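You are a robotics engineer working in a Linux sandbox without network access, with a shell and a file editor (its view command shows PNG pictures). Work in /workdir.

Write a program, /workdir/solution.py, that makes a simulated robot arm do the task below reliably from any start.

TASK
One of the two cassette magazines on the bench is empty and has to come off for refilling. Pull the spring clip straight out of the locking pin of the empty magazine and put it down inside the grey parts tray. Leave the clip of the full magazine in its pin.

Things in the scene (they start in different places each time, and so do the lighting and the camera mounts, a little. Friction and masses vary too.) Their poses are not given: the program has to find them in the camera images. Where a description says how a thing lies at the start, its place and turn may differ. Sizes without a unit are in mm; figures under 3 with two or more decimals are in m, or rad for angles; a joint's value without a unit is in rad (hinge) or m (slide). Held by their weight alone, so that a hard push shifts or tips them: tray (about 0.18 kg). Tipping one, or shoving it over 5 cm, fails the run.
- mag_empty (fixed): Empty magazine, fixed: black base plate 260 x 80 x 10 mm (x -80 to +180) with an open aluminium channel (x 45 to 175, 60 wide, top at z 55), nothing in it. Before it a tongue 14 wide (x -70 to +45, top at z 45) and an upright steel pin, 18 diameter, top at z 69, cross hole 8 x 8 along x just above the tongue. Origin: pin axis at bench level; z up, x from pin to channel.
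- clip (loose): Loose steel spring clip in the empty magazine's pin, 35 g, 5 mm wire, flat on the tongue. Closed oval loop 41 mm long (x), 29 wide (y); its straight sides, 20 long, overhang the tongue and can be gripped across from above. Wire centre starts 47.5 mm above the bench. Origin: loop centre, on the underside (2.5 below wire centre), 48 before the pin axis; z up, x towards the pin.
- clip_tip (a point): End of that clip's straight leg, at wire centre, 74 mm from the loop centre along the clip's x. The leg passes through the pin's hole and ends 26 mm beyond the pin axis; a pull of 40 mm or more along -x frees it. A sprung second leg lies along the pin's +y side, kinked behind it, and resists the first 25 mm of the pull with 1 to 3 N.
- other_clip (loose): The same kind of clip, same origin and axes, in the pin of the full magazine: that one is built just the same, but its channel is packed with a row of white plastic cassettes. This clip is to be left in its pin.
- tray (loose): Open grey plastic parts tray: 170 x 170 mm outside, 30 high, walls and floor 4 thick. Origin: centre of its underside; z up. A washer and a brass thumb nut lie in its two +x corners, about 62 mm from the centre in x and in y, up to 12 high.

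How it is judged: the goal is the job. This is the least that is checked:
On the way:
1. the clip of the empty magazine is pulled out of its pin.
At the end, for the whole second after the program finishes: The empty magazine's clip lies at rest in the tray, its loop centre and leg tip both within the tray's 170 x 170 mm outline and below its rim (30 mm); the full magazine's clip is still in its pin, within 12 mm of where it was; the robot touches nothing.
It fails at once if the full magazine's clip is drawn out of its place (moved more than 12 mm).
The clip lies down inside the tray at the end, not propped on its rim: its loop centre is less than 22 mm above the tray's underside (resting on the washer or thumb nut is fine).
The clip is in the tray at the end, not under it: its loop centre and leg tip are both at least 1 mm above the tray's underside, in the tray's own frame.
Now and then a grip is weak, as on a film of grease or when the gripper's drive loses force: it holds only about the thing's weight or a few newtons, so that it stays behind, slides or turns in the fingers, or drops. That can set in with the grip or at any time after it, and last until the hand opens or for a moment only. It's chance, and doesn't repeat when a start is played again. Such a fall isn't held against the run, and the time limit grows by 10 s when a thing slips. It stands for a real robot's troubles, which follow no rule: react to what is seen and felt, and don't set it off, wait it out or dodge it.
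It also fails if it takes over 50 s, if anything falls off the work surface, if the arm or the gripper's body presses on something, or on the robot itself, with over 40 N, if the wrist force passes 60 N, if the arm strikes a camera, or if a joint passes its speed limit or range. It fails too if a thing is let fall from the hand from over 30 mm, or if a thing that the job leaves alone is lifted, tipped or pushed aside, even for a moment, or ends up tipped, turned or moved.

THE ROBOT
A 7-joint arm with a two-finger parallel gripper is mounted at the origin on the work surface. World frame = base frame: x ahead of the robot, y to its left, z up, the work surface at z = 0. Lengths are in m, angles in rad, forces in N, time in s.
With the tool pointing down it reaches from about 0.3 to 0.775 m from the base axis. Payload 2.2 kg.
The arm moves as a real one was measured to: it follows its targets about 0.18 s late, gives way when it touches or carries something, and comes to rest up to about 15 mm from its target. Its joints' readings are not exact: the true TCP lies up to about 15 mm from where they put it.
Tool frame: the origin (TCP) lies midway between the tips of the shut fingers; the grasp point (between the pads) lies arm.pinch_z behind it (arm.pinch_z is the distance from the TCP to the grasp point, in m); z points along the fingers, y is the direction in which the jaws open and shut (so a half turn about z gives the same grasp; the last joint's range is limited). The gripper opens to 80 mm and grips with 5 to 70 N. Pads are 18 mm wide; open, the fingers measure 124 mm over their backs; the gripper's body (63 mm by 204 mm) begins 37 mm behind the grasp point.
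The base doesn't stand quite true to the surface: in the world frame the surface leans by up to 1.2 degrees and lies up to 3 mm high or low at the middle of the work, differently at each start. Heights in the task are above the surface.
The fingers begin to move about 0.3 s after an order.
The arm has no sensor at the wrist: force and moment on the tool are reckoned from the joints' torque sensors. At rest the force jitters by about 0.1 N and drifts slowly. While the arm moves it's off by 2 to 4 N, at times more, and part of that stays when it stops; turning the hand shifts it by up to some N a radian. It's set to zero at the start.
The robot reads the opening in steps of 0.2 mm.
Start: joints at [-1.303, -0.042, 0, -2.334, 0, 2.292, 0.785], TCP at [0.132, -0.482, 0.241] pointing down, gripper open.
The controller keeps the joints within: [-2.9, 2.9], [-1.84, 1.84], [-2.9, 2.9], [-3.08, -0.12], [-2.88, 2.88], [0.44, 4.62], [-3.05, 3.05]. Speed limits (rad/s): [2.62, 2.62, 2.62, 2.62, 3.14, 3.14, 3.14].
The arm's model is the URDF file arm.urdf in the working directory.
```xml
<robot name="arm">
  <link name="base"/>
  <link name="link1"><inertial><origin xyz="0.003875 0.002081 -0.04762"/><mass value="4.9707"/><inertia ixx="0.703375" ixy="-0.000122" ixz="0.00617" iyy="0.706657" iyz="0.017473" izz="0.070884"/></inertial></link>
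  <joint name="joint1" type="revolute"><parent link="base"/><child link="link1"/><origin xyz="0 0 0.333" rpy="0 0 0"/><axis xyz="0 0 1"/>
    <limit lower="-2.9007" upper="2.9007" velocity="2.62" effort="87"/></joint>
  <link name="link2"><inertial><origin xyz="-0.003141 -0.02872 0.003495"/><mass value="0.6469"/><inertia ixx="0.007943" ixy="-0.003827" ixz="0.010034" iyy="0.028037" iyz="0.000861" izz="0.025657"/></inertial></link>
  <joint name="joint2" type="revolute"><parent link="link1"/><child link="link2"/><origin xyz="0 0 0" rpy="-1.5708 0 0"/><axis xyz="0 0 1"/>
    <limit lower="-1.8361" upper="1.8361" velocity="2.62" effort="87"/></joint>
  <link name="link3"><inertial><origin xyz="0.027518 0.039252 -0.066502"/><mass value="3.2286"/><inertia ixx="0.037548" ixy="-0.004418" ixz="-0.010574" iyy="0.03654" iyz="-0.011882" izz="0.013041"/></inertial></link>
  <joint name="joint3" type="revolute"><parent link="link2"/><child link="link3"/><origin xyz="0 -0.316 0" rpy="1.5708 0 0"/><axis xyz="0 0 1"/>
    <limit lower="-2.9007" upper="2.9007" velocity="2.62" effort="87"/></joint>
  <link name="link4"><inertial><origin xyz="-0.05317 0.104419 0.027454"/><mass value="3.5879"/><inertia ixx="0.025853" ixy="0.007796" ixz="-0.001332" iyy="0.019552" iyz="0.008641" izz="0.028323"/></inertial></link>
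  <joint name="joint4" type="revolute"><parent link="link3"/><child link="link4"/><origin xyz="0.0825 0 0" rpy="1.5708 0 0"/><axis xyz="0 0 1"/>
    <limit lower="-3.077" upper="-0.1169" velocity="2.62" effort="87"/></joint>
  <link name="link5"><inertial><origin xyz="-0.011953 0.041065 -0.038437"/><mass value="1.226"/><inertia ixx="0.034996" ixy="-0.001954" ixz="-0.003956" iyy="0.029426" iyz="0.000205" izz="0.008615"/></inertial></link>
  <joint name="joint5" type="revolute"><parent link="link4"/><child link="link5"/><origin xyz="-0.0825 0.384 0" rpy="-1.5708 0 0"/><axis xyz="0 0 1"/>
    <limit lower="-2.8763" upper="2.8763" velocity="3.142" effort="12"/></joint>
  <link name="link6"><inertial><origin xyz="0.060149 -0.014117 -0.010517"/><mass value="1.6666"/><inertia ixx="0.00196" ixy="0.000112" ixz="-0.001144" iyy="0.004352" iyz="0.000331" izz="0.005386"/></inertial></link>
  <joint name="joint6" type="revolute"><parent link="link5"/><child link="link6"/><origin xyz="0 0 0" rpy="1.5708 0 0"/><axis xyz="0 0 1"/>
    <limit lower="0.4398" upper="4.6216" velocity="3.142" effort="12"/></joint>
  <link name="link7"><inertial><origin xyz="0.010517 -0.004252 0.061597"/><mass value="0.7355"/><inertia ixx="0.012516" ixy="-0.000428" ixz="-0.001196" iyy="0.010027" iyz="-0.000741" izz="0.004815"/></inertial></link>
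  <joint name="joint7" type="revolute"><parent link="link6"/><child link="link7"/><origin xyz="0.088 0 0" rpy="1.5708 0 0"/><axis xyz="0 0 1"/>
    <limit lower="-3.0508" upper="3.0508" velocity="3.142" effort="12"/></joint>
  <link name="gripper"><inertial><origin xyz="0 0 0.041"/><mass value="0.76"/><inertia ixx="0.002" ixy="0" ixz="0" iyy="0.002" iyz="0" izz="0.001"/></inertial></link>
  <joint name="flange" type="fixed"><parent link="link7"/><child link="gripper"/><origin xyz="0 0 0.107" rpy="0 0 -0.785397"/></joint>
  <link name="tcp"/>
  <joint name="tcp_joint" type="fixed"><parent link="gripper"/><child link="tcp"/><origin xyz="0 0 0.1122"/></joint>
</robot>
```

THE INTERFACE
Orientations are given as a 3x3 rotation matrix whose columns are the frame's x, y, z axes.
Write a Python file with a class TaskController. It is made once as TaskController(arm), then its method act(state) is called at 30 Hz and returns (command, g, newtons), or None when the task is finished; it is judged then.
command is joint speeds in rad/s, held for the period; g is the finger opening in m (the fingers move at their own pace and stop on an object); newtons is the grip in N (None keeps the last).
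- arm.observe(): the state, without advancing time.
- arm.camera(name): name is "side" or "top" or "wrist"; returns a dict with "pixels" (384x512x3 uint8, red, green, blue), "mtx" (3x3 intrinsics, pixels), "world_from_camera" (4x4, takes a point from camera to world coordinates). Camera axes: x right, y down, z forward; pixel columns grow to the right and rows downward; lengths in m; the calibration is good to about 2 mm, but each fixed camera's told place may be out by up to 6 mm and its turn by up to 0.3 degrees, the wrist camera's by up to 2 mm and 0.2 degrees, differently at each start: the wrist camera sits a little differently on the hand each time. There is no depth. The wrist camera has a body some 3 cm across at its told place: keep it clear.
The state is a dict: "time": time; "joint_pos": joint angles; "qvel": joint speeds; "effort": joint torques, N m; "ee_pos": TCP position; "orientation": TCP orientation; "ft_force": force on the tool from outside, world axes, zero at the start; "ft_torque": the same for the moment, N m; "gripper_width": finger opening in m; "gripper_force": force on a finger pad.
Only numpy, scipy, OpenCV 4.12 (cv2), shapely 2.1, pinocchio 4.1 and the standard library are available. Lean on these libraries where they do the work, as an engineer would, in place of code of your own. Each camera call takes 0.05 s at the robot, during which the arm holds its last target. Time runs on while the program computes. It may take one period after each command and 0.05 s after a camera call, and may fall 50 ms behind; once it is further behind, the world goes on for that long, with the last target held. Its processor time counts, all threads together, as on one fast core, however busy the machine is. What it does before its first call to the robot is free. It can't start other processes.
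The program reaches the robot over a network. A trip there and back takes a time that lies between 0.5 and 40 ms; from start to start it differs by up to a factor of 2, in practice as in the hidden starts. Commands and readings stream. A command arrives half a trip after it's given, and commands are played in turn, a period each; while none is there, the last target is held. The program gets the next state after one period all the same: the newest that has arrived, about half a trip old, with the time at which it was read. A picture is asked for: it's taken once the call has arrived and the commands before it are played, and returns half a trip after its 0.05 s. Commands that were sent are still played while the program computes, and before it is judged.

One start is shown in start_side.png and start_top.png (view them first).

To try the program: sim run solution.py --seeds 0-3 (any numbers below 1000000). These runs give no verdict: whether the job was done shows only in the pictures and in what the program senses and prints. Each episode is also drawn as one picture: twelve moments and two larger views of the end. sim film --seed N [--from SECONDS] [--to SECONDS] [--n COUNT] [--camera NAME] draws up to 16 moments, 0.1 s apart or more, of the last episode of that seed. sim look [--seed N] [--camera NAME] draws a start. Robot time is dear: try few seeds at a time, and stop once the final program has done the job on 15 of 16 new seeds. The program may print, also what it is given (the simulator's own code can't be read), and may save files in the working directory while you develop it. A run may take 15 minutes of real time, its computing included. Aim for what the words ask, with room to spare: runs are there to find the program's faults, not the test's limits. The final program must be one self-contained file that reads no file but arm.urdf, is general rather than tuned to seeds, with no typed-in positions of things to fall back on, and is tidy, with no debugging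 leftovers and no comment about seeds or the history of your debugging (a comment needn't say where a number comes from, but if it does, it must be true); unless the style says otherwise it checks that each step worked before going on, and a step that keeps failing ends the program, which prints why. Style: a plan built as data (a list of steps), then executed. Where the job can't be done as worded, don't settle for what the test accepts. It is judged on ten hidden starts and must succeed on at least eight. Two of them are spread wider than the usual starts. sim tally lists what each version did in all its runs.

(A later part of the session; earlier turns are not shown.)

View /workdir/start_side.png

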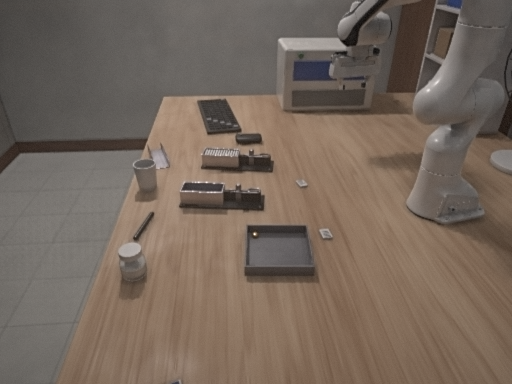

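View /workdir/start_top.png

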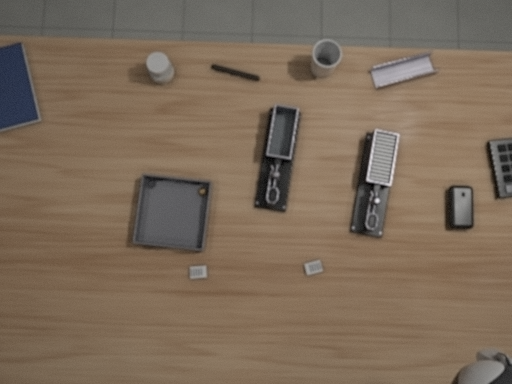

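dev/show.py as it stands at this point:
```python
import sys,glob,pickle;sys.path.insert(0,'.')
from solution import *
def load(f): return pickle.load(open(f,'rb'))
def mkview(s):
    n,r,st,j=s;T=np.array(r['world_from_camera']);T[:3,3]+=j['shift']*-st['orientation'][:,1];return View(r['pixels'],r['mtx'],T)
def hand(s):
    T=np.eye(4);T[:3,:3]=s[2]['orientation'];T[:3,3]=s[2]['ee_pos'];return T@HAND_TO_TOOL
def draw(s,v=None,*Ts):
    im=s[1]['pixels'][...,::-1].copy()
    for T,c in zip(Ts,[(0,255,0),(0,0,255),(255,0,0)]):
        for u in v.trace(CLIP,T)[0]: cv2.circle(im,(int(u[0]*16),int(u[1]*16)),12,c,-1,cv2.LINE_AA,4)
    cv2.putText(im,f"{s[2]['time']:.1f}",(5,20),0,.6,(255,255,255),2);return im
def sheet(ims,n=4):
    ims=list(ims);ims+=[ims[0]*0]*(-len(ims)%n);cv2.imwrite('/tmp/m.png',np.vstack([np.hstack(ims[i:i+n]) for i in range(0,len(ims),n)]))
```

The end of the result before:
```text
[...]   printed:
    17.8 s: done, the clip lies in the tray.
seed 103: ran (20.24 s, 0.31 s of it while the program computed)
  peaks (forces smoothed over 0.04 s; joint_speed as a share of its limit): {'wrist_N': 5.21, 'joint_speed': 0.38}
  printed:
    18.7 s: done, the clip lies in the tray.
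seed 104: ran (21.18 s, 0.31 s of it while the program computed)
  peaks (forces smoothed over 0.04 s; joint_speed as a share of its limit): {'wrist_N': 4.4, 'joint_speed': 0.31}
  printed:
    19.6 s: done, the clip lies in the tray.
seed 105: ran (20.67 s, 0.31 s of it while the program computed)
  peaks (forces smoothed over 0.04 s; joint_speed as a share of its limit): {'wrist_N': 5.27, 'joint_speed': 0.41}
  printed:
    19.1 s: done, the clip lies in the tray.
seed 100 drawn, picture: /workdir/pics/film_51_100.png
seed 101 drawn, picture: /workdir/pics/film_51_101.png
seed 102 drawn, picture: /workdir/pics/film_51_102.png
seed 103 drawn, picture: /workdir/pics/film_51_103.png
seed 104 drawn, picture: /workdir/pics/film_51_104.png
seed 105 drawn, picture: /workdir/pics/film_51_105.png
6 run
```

```bash
cd /workdir; sed '/^# -* the job/,$d' solution.py | head -420; grep -o '^ *\(def\|class\) [a-zA-Z_]*' solution.py | sort | uniq -d
```

```bash
cd /workdir; sed '/^# -* the job/,$d' solution.py | tail -n +421; cat > dev/ends.py <<'E'
import cv2,sys,numpy as np
ims=[cv2.resize(cv2.imread(f)[675:],None,fx=.75,fy=.75,interpolation=cv2.INTER_AREA) for f in sys.argv[1:]]
ims+=[ims[0]*0]*(len(ims)%2)
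cv2.imwrite('/tmp/m.png',np.vstack([np.hstack(ims[i:i+2]) for i in range(0,len(ims),2)]))
E
python3 dev/ends.py pics/film_51_*
```

View /tmp/m.png

```text
"""Pull the spring clip out of the empty magazine's pin and lay it in the parts tray.

The top camera gives the layout; the wrist camera then measures each thing relative to
the hand, which cancels most of the arm's own error. The job is the list PLAN at the end
of the file. Every step checks its result and names the step to resume from if it fails.
Poses are 4x4 matrices; lengths are in m unless they are scaled by MM.
"""
from collections import Counter, deque
from dataclasses import dataclass
from typing import Callable

import cv2
import numpy as np
import pinocchio as pin
from scipy.spatial.transform import Rotation

MM = 1e-3
DT = 1 / 30
inv = np.linalg.inv


class StepFailed(Exception):
    """A step's check did not pass."""


class ClipLost(StepFailed):
    """The clip is not in the fingers and has to be found again."""


# ---------------------------------------------------------------- geometry

def pose(x=0.0, y=0.0, z=0.0, yaw=0.0, pitch=0.0, roll=0.0):
    T = np.eye(4)
    T[:3, :3] = Rotation.from_euler("ZYX", [yaw, pitch, roll]).as_matrix()
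    T[:3, 3] = x, y, z
    return T


def displacements(rows):
    """Poses from rows of (shift, rotation vector)."""
    rows = np.atleast_2d(rows)
    T = np.tile(np.eye(4), (len(rows), 1, 1))
    T[:, :3, :3] = Rotation.from_rotvec(rows[:, 3:]).as_matrix()
    T[:, :3, 3] = rows[:, :3]
    return T


def grid(*axes):
    return np.stack(np.meshgrid(*axes, indexing="ij"), axis=-1).reshape(-1, len(axes))


def apply(T, points):
    """Transform points by one pose or by a stack of poses."""
    points = np.asarray(points, float)
    if T.ndim == 2:
        return points @ T[:3, :3].T + T[:3, 3]
    return points @ T[:, :3, :3].transpose(0, 2, 1) + T[:, None, :3, 3]


def heading(T):
    return np.arctan2(T[1, 0], T[0, 0])


def bearing(T):
    return np.arctan2(T[1, 3], T[0, 3])


def wrap(angle):
    return (angle + np.pi) % (2 * np.pi) - np.pi


def box_distance(T, boxes, points):
    """Signed distance from each point to the nearest of some boxes in the frame T."""
    local = apply(inv(T), points)[:, None]
    return np.maximum(boxes[..., 0] - local, local - boxes[..., 1]).max(axis=2).min(axis=1)


class Curve:
    """Polylines at one height, given in mm, sampled into points with tangents."""

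    def __init__(self, lines, height, spacing):
        points, tangents, sides = [], [], []
        for line in lines:
            corners = np.c_[line, np.full(len(line), height)]
            for a, b in zip(corners, corners[1:]):
                length = np.linalg.norm(b - a)
                count = round(length / spacing)
                points += [a + (b - a) * (i + 0.5) / count for i in range(count)]
                tangents += [(b - a) / length] * count
                sides.append(count)
        self.points, self.tangents = np.array(points) * MM, np.array(tangents)
        self.side_means = np.repeat(np.diag(1 / np.array(sides)), sides, axis=0)   # points x sides


# The clip's wire centre line; its frame is at the loop centre, in the plane of that line.
CLIP = Curve([[(10, 12), (-10, 12), (-18, 6.3), (-18, -6.3), (-10, -12), (10, -12),
               (18, -6.3), (18, 6.3), (12, 10.6)],
              [(21, 0), (48, 0), (74, 0)],
              [(12, 12), (34, 12), (55, 12), (62.2, 7.6), (70.5, 13.2)]], 0, 2.5)
CLIP_TIP = np.array([74 * MM, 0, 0])
CLIP_MIDDLE = np.array([27 * MM, 0, 0])
CLIP_SEAT = pose(x=-48 * MM, z=47.5 * MM)      # in its magazine's frame
WIRE_RADIUS = 2.5 * MM
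LOOP_WIDTH = 29 * MM

# Outlines against the bench, anticlockwise from above. The plate's shows a little below its top.
PLATE = Curve([[(178, 40), (-78, 40)], [(-80, 38), (-80, 18)],
               [(-80, -18), (-80, -38)], [(-78, -40), (178, -40)]], 7, 3)
RIM = Curve([[(85, 85), (-85, 85), (-85, -85), (85, -85), (85, 85)]], 30, 5)
TRAY_INSIDE = 81 * MM
TRAY_FLOOR = 4 * MM

# Solids as boxes: x, y and z ranges.
MAGAZINE_BOXES = MM * np.array([[(-80, 180), (-40, 40), (-20, 10)], [(-70, 45), (-7, 7), (0, 45)],
                                [(-11, 11), (-11, 11), (0, 69)], [(45, 175), (-30, 30), (0, 58)]])
SEATED_CLIP_BOXES = MM * np.array([[(-78, 36), (-24, 24), (35, 60)]])
TRAY_BOXES = MM * np.array([[(81, 85), (-85, 85), (-20, 30)], [(-85, -81), (-85, 85), (-20, 30)],
                            [(-85, 85), (81, 85), (-20, 30)], [(-85, 85), (-85, -81), (-20, 30)]])

# A "hand" pose has its origin at the TCP, z up and x towards the wrist camera.
HAND_TO_TOOL = pose(roll=np.pi)


# ---------------------------------------------------------------- vision

CLIP_CERTAIN = 0.4         # score of a match of the wire that ends a search
CLIP_FOUND = 0.3           # least score in an open search
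CLIP_SEEN = 0.22           # least score where the clip is expected
OUTLINE_SEEN = 0.5         # least share of an outline found on edges


def sample(image, uv):
    """Bilinear look-up of an array of pixel positions; zero outside the image."""
    flat = uv.reshape(-1, 2)
    padded = np.zeros((-(-len(flat) // 1024) * 1024, 2), np.float32)
    padded[:len(flat)] = flat
    values = cv2.remap(image, padded.reshape(-1, 1024, 2), None, cv2.INTER_LINEAR)
    return values.reshape(len(padded), -1)[:len(flat)].reshape(uv.shape[:-1] + image.shape[2:])


def gradients(features):
    return np.dstack([cv2.Sobel(features, cv2.CV_32F, dx, 1 - dx, scale=1 / 8) for dx in (1, 0)])


def edge_strength(g, nx, ny):
    """0..1: how clearly brightness or colour changes along (nx, ny), in either sense."""
    across = np.sqrt((g[..., 0] * nx + g[..., 2] * ny) ** 2 + (g[..., 1] * nx + g[..., 3] * ny) ** 2)
    along = np.sqrt((g[..., 0] * ny - g[..., 2] * nx) ** 2 + (g[..., 1] * ny - g[..., 3] * nx) ** 2)
    excess = np.maximum(across - along, 0)
    return excess / (excess + 0.06)


class View:
    """One calibrated picture. The wood is warm in colour; all the parts are neutral."""

    def __init__(self, pixels, mtx, world_from_camera):
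        rgb = cv2.GaussianBlur(pixels.astype(np.float32), (0, 0), 0.7)
        self.shot = pixels, np.asarray(mtx), world_from_camera
        self.focal, self.eye = mtx[0][0], world_from_camera[:3, 3]
        self.P = np.asarray(mtx) @ inv(world_from_camera)[:3]
        self.grey = (rgb[..., 0] + rgb[..., 1] + rgb[..., 2]) / 3
        self.redness = rgb[..., 0] - rgb[..., 2]
        self.warmth = self.redness / (3 * self.grey + 20)
        self.features = np.dstack([np.log(self.grey + 25), 4 * self.warmth])
        self.gradients = gradients(self.features)

    def shrunk(self, factor):
        """The same view with larger pixels, in which a coarse search does not miss edges."""
        pixels, mtx, world_from_camera = self.shot
        shift = (1 / factor - 1) / 2
        small = cv2.resize(pixels, None, fx=1 / factor, fy=1 / factor, interpolation=cv2.INTER_AREA)
        scaling = np.array([[1 / factor, 0, shift], [0, 1 / factor, shift], [0, 0, 1]])
        return View(small, scaling @ mtx, world_from_camera)

    def project(self, points):
        """Pixel positions, and pixels per metre there."""
        h = points @ self.P[:, :3].T + self.P[:, 3]
        return h[..., :2] / h[..., 2:], self.focal / h[..., 2]

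    def trace(self, curve, T):
        """A posed curve in the picture: pixel positions, unit normals, pixels per metre."""
        uv, scale = self.project(apply(T, curve.points))
        t = self.project(apply(T, curve.points + MM * curve.tangents))[0] - uv
        t /= np.hypot(t[..., :1], t[..., 1:]) + 1e-9
        return uv, np.stack([-t[..., 1], t[..., 0]], axis=-1), scale

    def rectify(self, image, corner, size, step):
        """Resample an image onto the xy plane of the pose corner: columns x, rows y."""
        cells = np.array([[step, 0, 0], [0, step, 0], [0, 0, 0], [0, 0, 1]])
        return cv2.warpPerspective(image, self.P @ corner @ cells, size,
                                   flags=cv2.INTER_LINEAR | cv2.WARP_INVERSE_MAP)

    def wire(self, uv, normal, scale):
        """Evidence of two parallel edges, a wire's thickness apart; slight outside the picture."""
        side = normal * (WIRE_RADIUS * scale[..., None])
        a, b = (edge_strength(sample(self.gradients, uv + s * side), normal[..., 0], normal[..., 1])
                for s in (1, -1))
        return np.where(sample(self.grey, uv) > 0, np.sqrt(a * b), 0.13)

    def outline(self, uv, normal):
        """Evidence of a step from a neutral part to the wood beside it."""
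        inside, outside = sample(self.redness, uv - normal), sample(self.redness, uv + normal)
        in_picture = (inside != 0) & (outside != 0)
        return in_picture * np.maximum(outside - inside, 0) / 30


def fit_curve(view, curve, guess, sigma, reaches):
    """Robust fit of an outline's pose, with prior spread sigma about the guess.

    Each round looks `reach` pixels to either side of the curve. Returns the pose and the
    share of the curve's points in the picture that ended on an edge.
    """
    d, prior = np.zeros(6), 4 / np.square(sigma)
    for reach in reaches:
        offsets = np.linspace(-reach, reach, 41 if reach < 20 else 101)
        nudged = guess @ displacements(d + np.vstack([np.zeros(6), 1e-5 * np.eye(6)]))
        uv, normal, _ = view.trace(curve, nudged)
        J = ((uv[1:] - uv[0]) * normal[0]).sum(axis=-1).T / 1e-5
        uv, normal = uv[0][:, None], normal[0][:, None]
        response = view.outline(uv + offsets[:, None] * normal, normal)
        response *= 1 - 0.3 * (offsets / reach) ** 2
        miss, strength = offsets[response.argmax(axis=1)], np.minimum(response.max(axis=1), 1)
        x = np.zeros(6)
        for _ in range(6):
            w = strength / (1 + ((miss - J @ x) / max(reach / 6, 0.7)) ** 2)
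            x = np.linalg.solve(J.T * w @ J + np.diag(prior), J.T * w @ miss - prior * d)
        d = d + x
    seen = sample(view.grey, uv[:, 0]) > 0
    matched = seen & (np.abs(miss - J @ x) < 1.5) & (strength > 0.08)
    return guess @ displacements(d)[0], matched.sum() / max(seen.sum(), 30)


def fit_outline(view, curve, guess):
    """Refine a rough pose of the plate or the tray, from several starting points."""
    sigma = [0.02, 0.02, 0.02, 0.025, 0.025, 0.1]
    starts = [guess @ pose(x * MM, y * MM) for x, y in ((0, 0), (15, 0), (-15, 0), (0, 15), (0, -15))]
    fits = [fit_curve(view, curve, T, sigma, (35, 25, 15, 8, 4, 4)) for T in starts]
    return max(fits, key=lambda fit: fit[1])


def realign(view, curve, guess):
    """Correct a pose along the bench from as much of its outline as shows, if any."""
    sigma = [0.01, 0.01, 0.002, 0.003, 0.003, 0.02]
    found, support = fit_curve(view, curve, guess, sigma, (35, 25, 15, 8, 4, 4))
    return found if support > 0.7 and np.linalg.norm((found - guess)[:3, 3]) < 0.025 else guess


def clip_scores(view, poses):
    """0..1 for each pose; a match scores well only if most of the wire's sides are there.

    Poses seen edge-on would match any straight line, and are marked down; so, a little,
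    are those that are not level.
    """
    evidence = view.wire(*view.trace(CLIP, poses))
    match = np.sqrt(evidence @ CLIP.side_means).mean(axis=-1) ** 2
    rays = apply(poses, [CLIP_MIDDLE])[:, 0] - view.eye
    facing = np.abs((rays * poses[:, :3, 2]).sum(axis=1)) / np.linalg.norm(rays, axis=1)
    return match * np.minimum(facing / 0.55, 1) * (0.8 + 0.2 * poses[:, 2, 2] ** 6)


def refine_clip(view, guess, sigma, rounds=8, count=120):
    """Cross-entropy search for the best-matching clip pose near a guess."""
    rng = np.random.default_rng(0)
    mean, spread = np.zeros(6), np.diag(np.square(sigma))
    centred, back = guess @ pose(*CLIP_MIDDLE), pose(*-CLIP_MIDDLE)
    for _ in range(rounds):
        tries = np.vstack([mean, rng.multivariate_normal(mean, spread, count, method="cholesky")])
        poses = centred @ displacements(tries) @ back
        scores = clip_scores(view, poses)
        best = np.argsort(-scores)[:count // 8]
        mean = tries[best].mean(axis=0)
        spread = 0.7 * np.cov(tries[best].T) + 0.3 * spread
    return poses[best[0]], scores[best[0]]


def find_rectangles(view, neutral, half_size, height, yaws, count):
    """The best places in reach for a neutral rectangle with wood around it."""
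    step, margin, corner = 5 * MM, 12 * MM, pose(0.15, -0.65, height)
    plan = view.rectify(neutral, corner, (150, 260), step)
    cells = int((np.hypot(*half_size) + margin) / step) + 2
    x, y = np.meshgrid(*[np.arange(-cells, cells + 1) * step] * 2)
    scores = []
    for yaw in yaws:
        c, s = np.cos(yaw), np.sin(yaw)
        outside = np.maximum(abs(c * x + s * y) - half_size[0], abs(c * y - s * x) - half_size[1])
        body = np.clip(0.5 - outside / step, 0, 1)
        ring = np.clip(0.5 - (outside - margin) / step, 0, 1) - body
        scores.append(cv2.filter2D(plan, -1, body / body.sum() - ring / ring.sum()))
    scores = np.array(scores)
    best = scores.max(axis=0)
    rows, columns = np.indices(best.shape)
    best[np.hypot(corner[0, 3] + columns * step, corner[1, 3] + rows * step) > 0.87] = -1
    found = []
    for _ in range(count):
        row, column = np.unravel_index(best.argmax(), best.shape)
        yaw = yaws[scores[:, row, column].argmax()]
        found.append((corner @ pose(column * step, row * step, -height, yaw), best[row, column]))
        best[np.hypot(rows - row, columns - column) * step < 0.08] = -1
    return found


def channel_profile(view, magazine):
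    """Brightness along the channel's middle, in 1 mm steps, as far as it is in the picture."""
    strip = view.rectify(view.grey, magazine @ pose(0.057, -0.014, 0.055), (105, 29), MM)
    return strip[:, strip.min(axis=0) > 0].mean(axis=0)


def ribbing(profile):
    """Relative depth of the stripes that a row of cassettes makes in a channel profile."""
    smooth = cv2.GaussianBlur(profile[None], (0, 0), 4)[0]
    return np.median(np.abs(profile - smooth) / smooth)


def survey_bench(view):
    """Both magazines (the emptier-looking one first) and the tray, from the top camera."""
    wood = view.rectify(np.dstack([view.warmth, view.grey]), pose(0.3, -0.4), (45, 80), 0.01)
    warmth, grey = np.median(wood, axis=(0, 1))
    neutral = np.clip(np.maximum((0.75 - view.warmth / warmth) / 0.4,
                                 (0.45 - view.grey / grey) / 0.1), 0, 1).astype(np.float32)
    plates = find_rectangles(view, neutral, (0.13, 0.04), 0.015, np.radians(range(-90, 90, 3)), 2)
    trays = find_rectangles(view, neutral, (0.085, 0.085), 0.025, np.radians(range(-45, 45, 3)), 1)
    if min(score for _, score in plates + trays) < 0.45:
        raise StepFailed("the top camera does not show two magazines and a tray")
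    channel = grid(np.linspace(0.045, 0.175, 14), np.linspace(-0.03, 0.03, 13), [0.055])
    magazines = [max((plate @ pose(yaw=turn) @ pose(x=-0.05) for turn in (0, np.pi)),
                     key=lambda T: sample(view.grey, view.project(apply(T, channel))[0]).mean())
                 for plate, _ in plates]
    profiles = [channel_profile(view, T) for T in magazines]
    fullness = [p.mean() * (ribbing(p) + 0.01) for p in profiles]
    return [magazines[i] for i in np.argsort(fullness)], trays[0][0]


def best_clip(view, poses, sigma, shrink, starts=3):
    """Score many rough poses in a shrunk view, then refine the best few, coarse to fine."""
    coarse = view.shrunk(shrink)
    order = np.argsort(-clip_scores(coarse, poses))[:starts]
    rough, _ = max((refine_clip(coarse, T, sigma, rounds=5) for T in poses[order]), key=lambda fit: fit[1])
    return refine_clip(view, rough, np.array(sigma) / 2.5, rounds=6)


def find_clip_on_tongue(view, magazine):
    """The clip in line with its pin, seated or drawn back."""
    rows = grid(np.arange(-62, 7, 2) * MM, np.arange(-6, 7, 1.5) * MM, [0], [0], [0], np.linspace(-0.1, 0.1, 5))
    poses = magazine @ CLIP_SEAT @ displacements(rows)
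    return best_clip(view, poses, [1.5 * MM, MM, 1.5 * MM, 0.02, 0.02, 0.025], shrink=3)


def find_clip_in_hand(view, grasp, gripped):
    """The clip between the pads, where it may have slid, or turned about the jaws' axis.

    gripped is its pose in the frame of the grasp point when the fingers closed.
    """
    sigma = [2 * MM, 1.2 * MM, 2.5 * MM, 0.04, 0.05, 0.03]
    rows = grid(np.arange(-6, 7, 3) * MM, np.arange(-2, 3) * MM, [-3 * MM, 3 * MM], [0], [0], [-0.04, 0, 0.04])
    found = best_clip(view, grasp @ displacements(rows) @ gripped, sigma, shrink=4)
    if found[1] > CLIP_FOUND:
        return found
    rows = grid(np.arange(-12, 17, 4) * MM, [0], np.arange(-16, 9, 4) * MM, [0], np.radians(range(-30, 121, 6)), [0])
    poses = [grasp @ displacements(rows) @ pose(yaw=skew) @ gripped for skew in np.linspace(-0.15, 0.15, 7)]
    turned = best_clip(view, np.concatenate(poses), sigma, shrink=4, starts=8)
    return max(found, turned, key=lambda fit: fit[1])


def find_loose_clips(view, centre, reach, heights, count):
    """Clip poses and scores, best first, within reach of the pose centre.

    A template of the wire is slid over level planes at the given heights; the best
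    matches are then refined in all six degrees of freedom.
    """
    step, directions = 1.25 * MM, 16
    border = 42
    cells = 2 * int(reach / step)
    size = cells + 2 * border
    matches = []
    for height in heights:
        corner = centre @ pose(-size * step / 2, -size * step / 2, height)
        g = gradients(view.rectify(view.features, corner, (size, size), step))
        bars = []
        for angle in np.arange(directions) * np.pi / directions:
            normal = np.array([-np.sin(angle), np.cos(angle)], np.float32)
            edges = edge_strength(g, *normal)
            a, b = (cv2.warpAffine(edges, np.c_[np.eye(2), s * normal * WIRE_RADIUS / step], (size, size))
                    for s in (1, -1))
            bar = cv2.dilate(np.sqrt(a * b), np.ones((3, 3), np.uint8))
            bars.append((255 * bar).astype(np.uint16))
        for yaw, flip in grid(np.radians(range(0, 360, 6)), [0, np.pi]):
            turned = pose(yaw=yaw, roll=flip) @ pose(*-CLIP_MIDDLE)
            offsets = np.round(apply(turned, CLIP.points[::2])[:, :2] / step).astype(int) + border
            t = CLIP.tangents[::2] @ turned[:3, :3].T
            slots = np.round(np.arctan2(t[:, 1], t[:, 0]) / np.pi * directions).astype(int) % directions
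            votes = np.zeros((cells, cells), np.uint16)
            for (x, y), slot in zip(offsets, slots):
                votes += bars[slot][y:y + cells, x:x + cells]
            for _ in range(2):
                _, most, _, (x, y) = cv2.minMaxLoc(votes)
                matches.append((most, corner @ pose((x + border) * step, (y + border) * step) @ turned))
                cv2.circle(votes, (x, y), 30, 0, -1)
    poses = [T for _, T in sorted(matches, key=lambda match: -match[0])]
    distinct = []
    for T in poses:
        if all(np.abs(apply(T, CLIP.points) - apply(kept, CLIP.points)).max() > 12 * MM for kept in distinct):
            distinct.append(T)
            if len(distinct) == count:
                break
    return sorted((tilt_clip(view, T) for T in distinct), key=lambda fit: -fit[1])


def tilt_clip(view, guess):
    """Refine a loose clip's pose, allowing that it may lean on something."""
    tilts = displacements(grid([0], [0], [0], np.linspace(-0.7, 0.7, 7), np.linspace(-0.6, 0.6, 7), [0]))
    poses = guess @ pose(*CLIP_MIDDLE) @ tilts @ pose(*-CLIP_MIDDLE)
    return best_clip(view, poses, [2 * MM, 1.5 * MM, 5 * MM, 0.15, 0.12, 0.05], shrink=2, starts=2)


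# ---------------------------------------------------------------- motion

FAST, CARRY, SLOW, CREEP = 0.35, 0.22, 0.06, 0.014     # mean speeds, m/s


class Robot:
    def __init__
```

```text
    """Cartesian motion and gripping. Methods that take time are generators of commands."""

    LOWER = np.array([-2.9, -1.84, -2.9, -3.08, -2.88, 0.44, -3.05]) + 0.06
    UPPER = np.array([2.9, 1.84, 2.9, -0.12, 2.88, 4.62, 3.05]) - 0.06
    SPEED = 0.7 * np.array([2.62, 2.62, 2.62, 2.62, 3.14, 3.14, 3.14])
    STICTION = np.array([4, 7, 0, 11, 0, 11, 22]) * 1e-3    # rad by which a joint stops short
    POSTURE_WEIGHT = np.array([0, 0, 2, 0, 1, 0, 0]) * 1e-3   # keeps the arm in its upright plane
    LAG = 0.23                                              # s from command to reading
    MAX_FORCE = 25.0

    def __init__(self, arm):
        self.arm = arm
        self.model = pin.buildModelFromUrdf("arm.urdf")
        self.data = self.model.createData()
        self.tcp = self.model.getFrameId("tcp")
        self.state = None
        self.forces = deque(maxlen=3)
        self.opening, self.grip_force = 0.08, 40.0
        self.holding = False
        self.last_held = None      # where the hand was when it last pressed on the clip
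        self.camera_shift = 0.0

    def sense(self, state):
        first = self.state is None
        self.state = state
        self.forces.append(state["ft_force"])
        if first:
            self.sent = np.array(state["joint_pos"])
            self.stop_here()

    def stop_here(self):
        """Make the arm's present place its goal, so that it stops pressing."""
        self.q = np.array(self.state["joint_pos"])
        self.slack, self.trim = np.zeros(7), np.zeros(7)

    def forward(self, q):
        pin.framesForwardKinematics(self.model, self.data, q)
        return self.data.oMf[self.tcp].homogeneous @ HAND_TO_TOOL

    @property
    def hand(self):
        return self.forward(np.array(self.state["joint_pos"]))

    @property
    def goal(self):
        return self.forward(self.q)

    @property
    def width(self):
        return self.state["gripper_width"]

    @property
    def force(self):
        return np.median(self.forces, axis=0)

    def error(self, goal, q):
        T = self.forward(q)
        return np.r_[goal[:3, 3] - T[:3, 3], pin.log3(goal[:3, :3] @ T[:3, :3].T)]

    def joint_step(self, q, error, posture=np.zeros(7)):
        """Joint change that removes a pose error; joints 3 and 5 stay near a wanted change."""
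        J = pin.computeFrameJacobian(self.model, self.data, q, self.tcp, pin.LOCAL_WORLD_ALIGNED)
        damped = J.T @ J + np.diag(self.POSTURE_WEIGHT + 1e-5)
        return np.linalg.solve(damped, J.T @ error + self.POSTURE_WEIGHT * posture)

    def inverse(self, goal, q):
        for _ in range(40):
            step = self.joint_step(q, self.error(goal, q), posture=-q)
            q = np.clip(q + np.clip(step, -0.3, 0.3), self.LOWER, self.UPPER)
            if np.abs(step).max() < 1e-5:
                break
        error = np.abs(self.error(goal, q))
        if error[:3].max() > 3 * MM or error[3:].max() > 0.03:
            raise StepFailed(f"the hand cannot reach {goal[:3, 3].round(3)}")
        return q

    def tick(self, q):
        """One period towards q, with friction fed forward and a trim at low speed."""
        qvel = np.array(self.state["qvel"])
        if max(np.abs(qvel).max(), np.abs(q - self.q).max() / DT) < 0.2:
            coasting_to = self.state["joint_pos"] + self.LAG * qvel
            miss = self.joint_step(coasting_to, self.error(self.forward(q), coasting_to))
            gain = 6.0 if np.array_equal(q, self.q) else 1.5
            self.trim = np.clip(self.trim + gain * DT * np.clip(miss, -0.004, 0.004), -0.03, 0.03)
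        else:
            self.trim *= 0.9
        self.slack = np.clip(self.slack + (q - self.q) / 0.003, -1, 1)
        self.q = q
        target = q + self.slack * self.STICTION + self.trim
        speed = np.clip((target - self.sent) / DT, -1.2 * self.SPEED, 1.2 * self.SPEED)
        self.sent = self.sent + speed * DT
        yield speed, self.opening, self.grip_force
        if self.holding and self.width > 12 * MM:
            self.last_held = self.hand
        if self.holding and self.width < 3 * MM:
            self.holding = False
            raise ClipLost("the clip slipped out of the fingers")

    def wait(self, seconds):
        for _ in range(round(seconds / DT)):
            yield from self.tick(self.q)

    def settle(self, tolerance, seconds):
        """Wait until the hand rests at its goal, or for `seconds` after the lag."""
        yield from self.wait(self.LAG)
        for _ in range(round(seconds / DT)):
            error = self.error(self.goal, np.array(self.state["joint_pos"]))
            near = max(np.linalg.norm(error[:3]), 0.08 * np.linalg.norm(error[3:])) < tolerance
            if near and np.abs(self.state["qvel"]).max() < 0.02:
                break
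            yield from self.tick(self.q)

    @staticmethod
    def last_joint(goal):
        """The angle of joint 7 for a level hand pose."""
        return wrap(np.pi / 4 + bearing(goal) - heading(goal))

    def turnable(self, goal):
        """The goal, turned a little if joint 7 cannot quite give its heading."""
        angle = self.last_joint(goal)
        return goal @ pose(yaw=angle - np.clip(angle, -2.93, 2.93))

    def joint_path(self, goal, via, fractions):
        """Joint angles along a Bezier curve; the hand turns the way joint 7 has room for."""
        start = self.goal
        turn = wrap(heading(goal) - heading(start))
        unwrapped = self.q[6] + bearing(goal) - bearing(start) - turn
        turn += unwrapped - wrap(unwrapped)
        tilt = pin.log3(start[:3, :3].T @ pose(yaw=-turn)[:3, :3] @ goal[:3, :3])
        path, q = [], self.q
        for s in fractions:
            points = np.array([start[:3, 3], *via, goal[:3, 3]])
            while len(points) > 1:
                points = (1 - s) * points[:-1] + s * points[1:]
            T = pose(*points[0], yaw=s * turn)
            T[:3, :3] = T[:3, :3] @ start[:3, :3] @ pin.exp3(s * tilt)
            q = self.inverse(T, q)
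            path.append(q)
        return np.array(path), start

    def move(self, goal, speed, via=(), touch=None):
        """Move to a hand pose at a mean speed: evenly if creeping, else easing in and out.

        With `touch`, stop as soon as the hand is pushed up by that many newtons, and
        return True if it was.
        """
        fractions = np.linspace(0, 1, 25)
        path, start = self.joint_path(goal, via, fractions)
        length = np.linalg.norm(np.diff([start[:3, 3], *via, goal[:3, 3]], axis=0), axis=1).sum()
        joint_time = (np.abs(np.diff(path, axis=0)) / self.SPEED).max() * (len(path) - 1)
        duration = max(length / speed, 1.6 * joint_time, 1.5 * np.sqrt(length), 0.2)
        progress = np.linspace(0, 1, int(duration / DT) + 2)[1:]
        if speed > CREEP:
            progress = (1 - np.cos(np.pi * progress)) / 2
        if touch:
            progress = np.r_[progress, np.ones(round(1.3 * self.LAG / DT))]
        rest = self.force
        for s in progress:
            yield from self.tick(np.array([np.interp(s, fractions, joint) for joint in path.T]))
            push = self.force - rest
            if touch and push[2] > touch:
                self.stop_here()
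                return True
            if np.linalg.norm(push) > self.MAX_FORCE:
                self.stop_here()
                raise StepFailed("the hand met an unexpected force")
        return False

    def set_fingers(self, opening):
        """Order an opening and wait until the fingers have stopped."""
        self.opening = opening
        widths = deque(maxlen=4)
        for period in range(60):
            yield from self.tick(self.q)
            widths.append(self.width)
            if abs(self.width - opening) < MM or (period > 15 and np.ptp(widths) < 0.3 * MM):
                break

    def look(self, camera="wrist"):
        shot = self.arm.camera(camera)
        T = np.array(shot["world_from_camera"])
        if camera == "wrist":
            T[:3, 3] += self.camera_shift * self.hand[:3, 1]
        return View(shot["pixels"], shot["mtx"], T)

    def centre_camera(self):
        """Measure the wrist camera's sideways mounting error on the open fingers.

        The marks used are the lines where the black pads meet the grey fingers.
        """
        view = self.look()
        mark = self.width / 2 + 8.3 * MM
        across = mark + np.arange(-3, 3.01, 0.1) * MM
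        found = []
        for side in (1, -1):
            points = apply(self.hand, grid([9 * MM], side * across, np.linspace(9, 15, 12) * MM))
            grey = sample(view.grey, view.project(points)[0]).reshape(len(across), -1).mean(axis=1)
            found.append(across[np.argmax(np.gradient(grey))])
        if abs(np.mean(found) - mark) < MM:
            self.camera_shift -= (found[0] - found[1]) / 2
```

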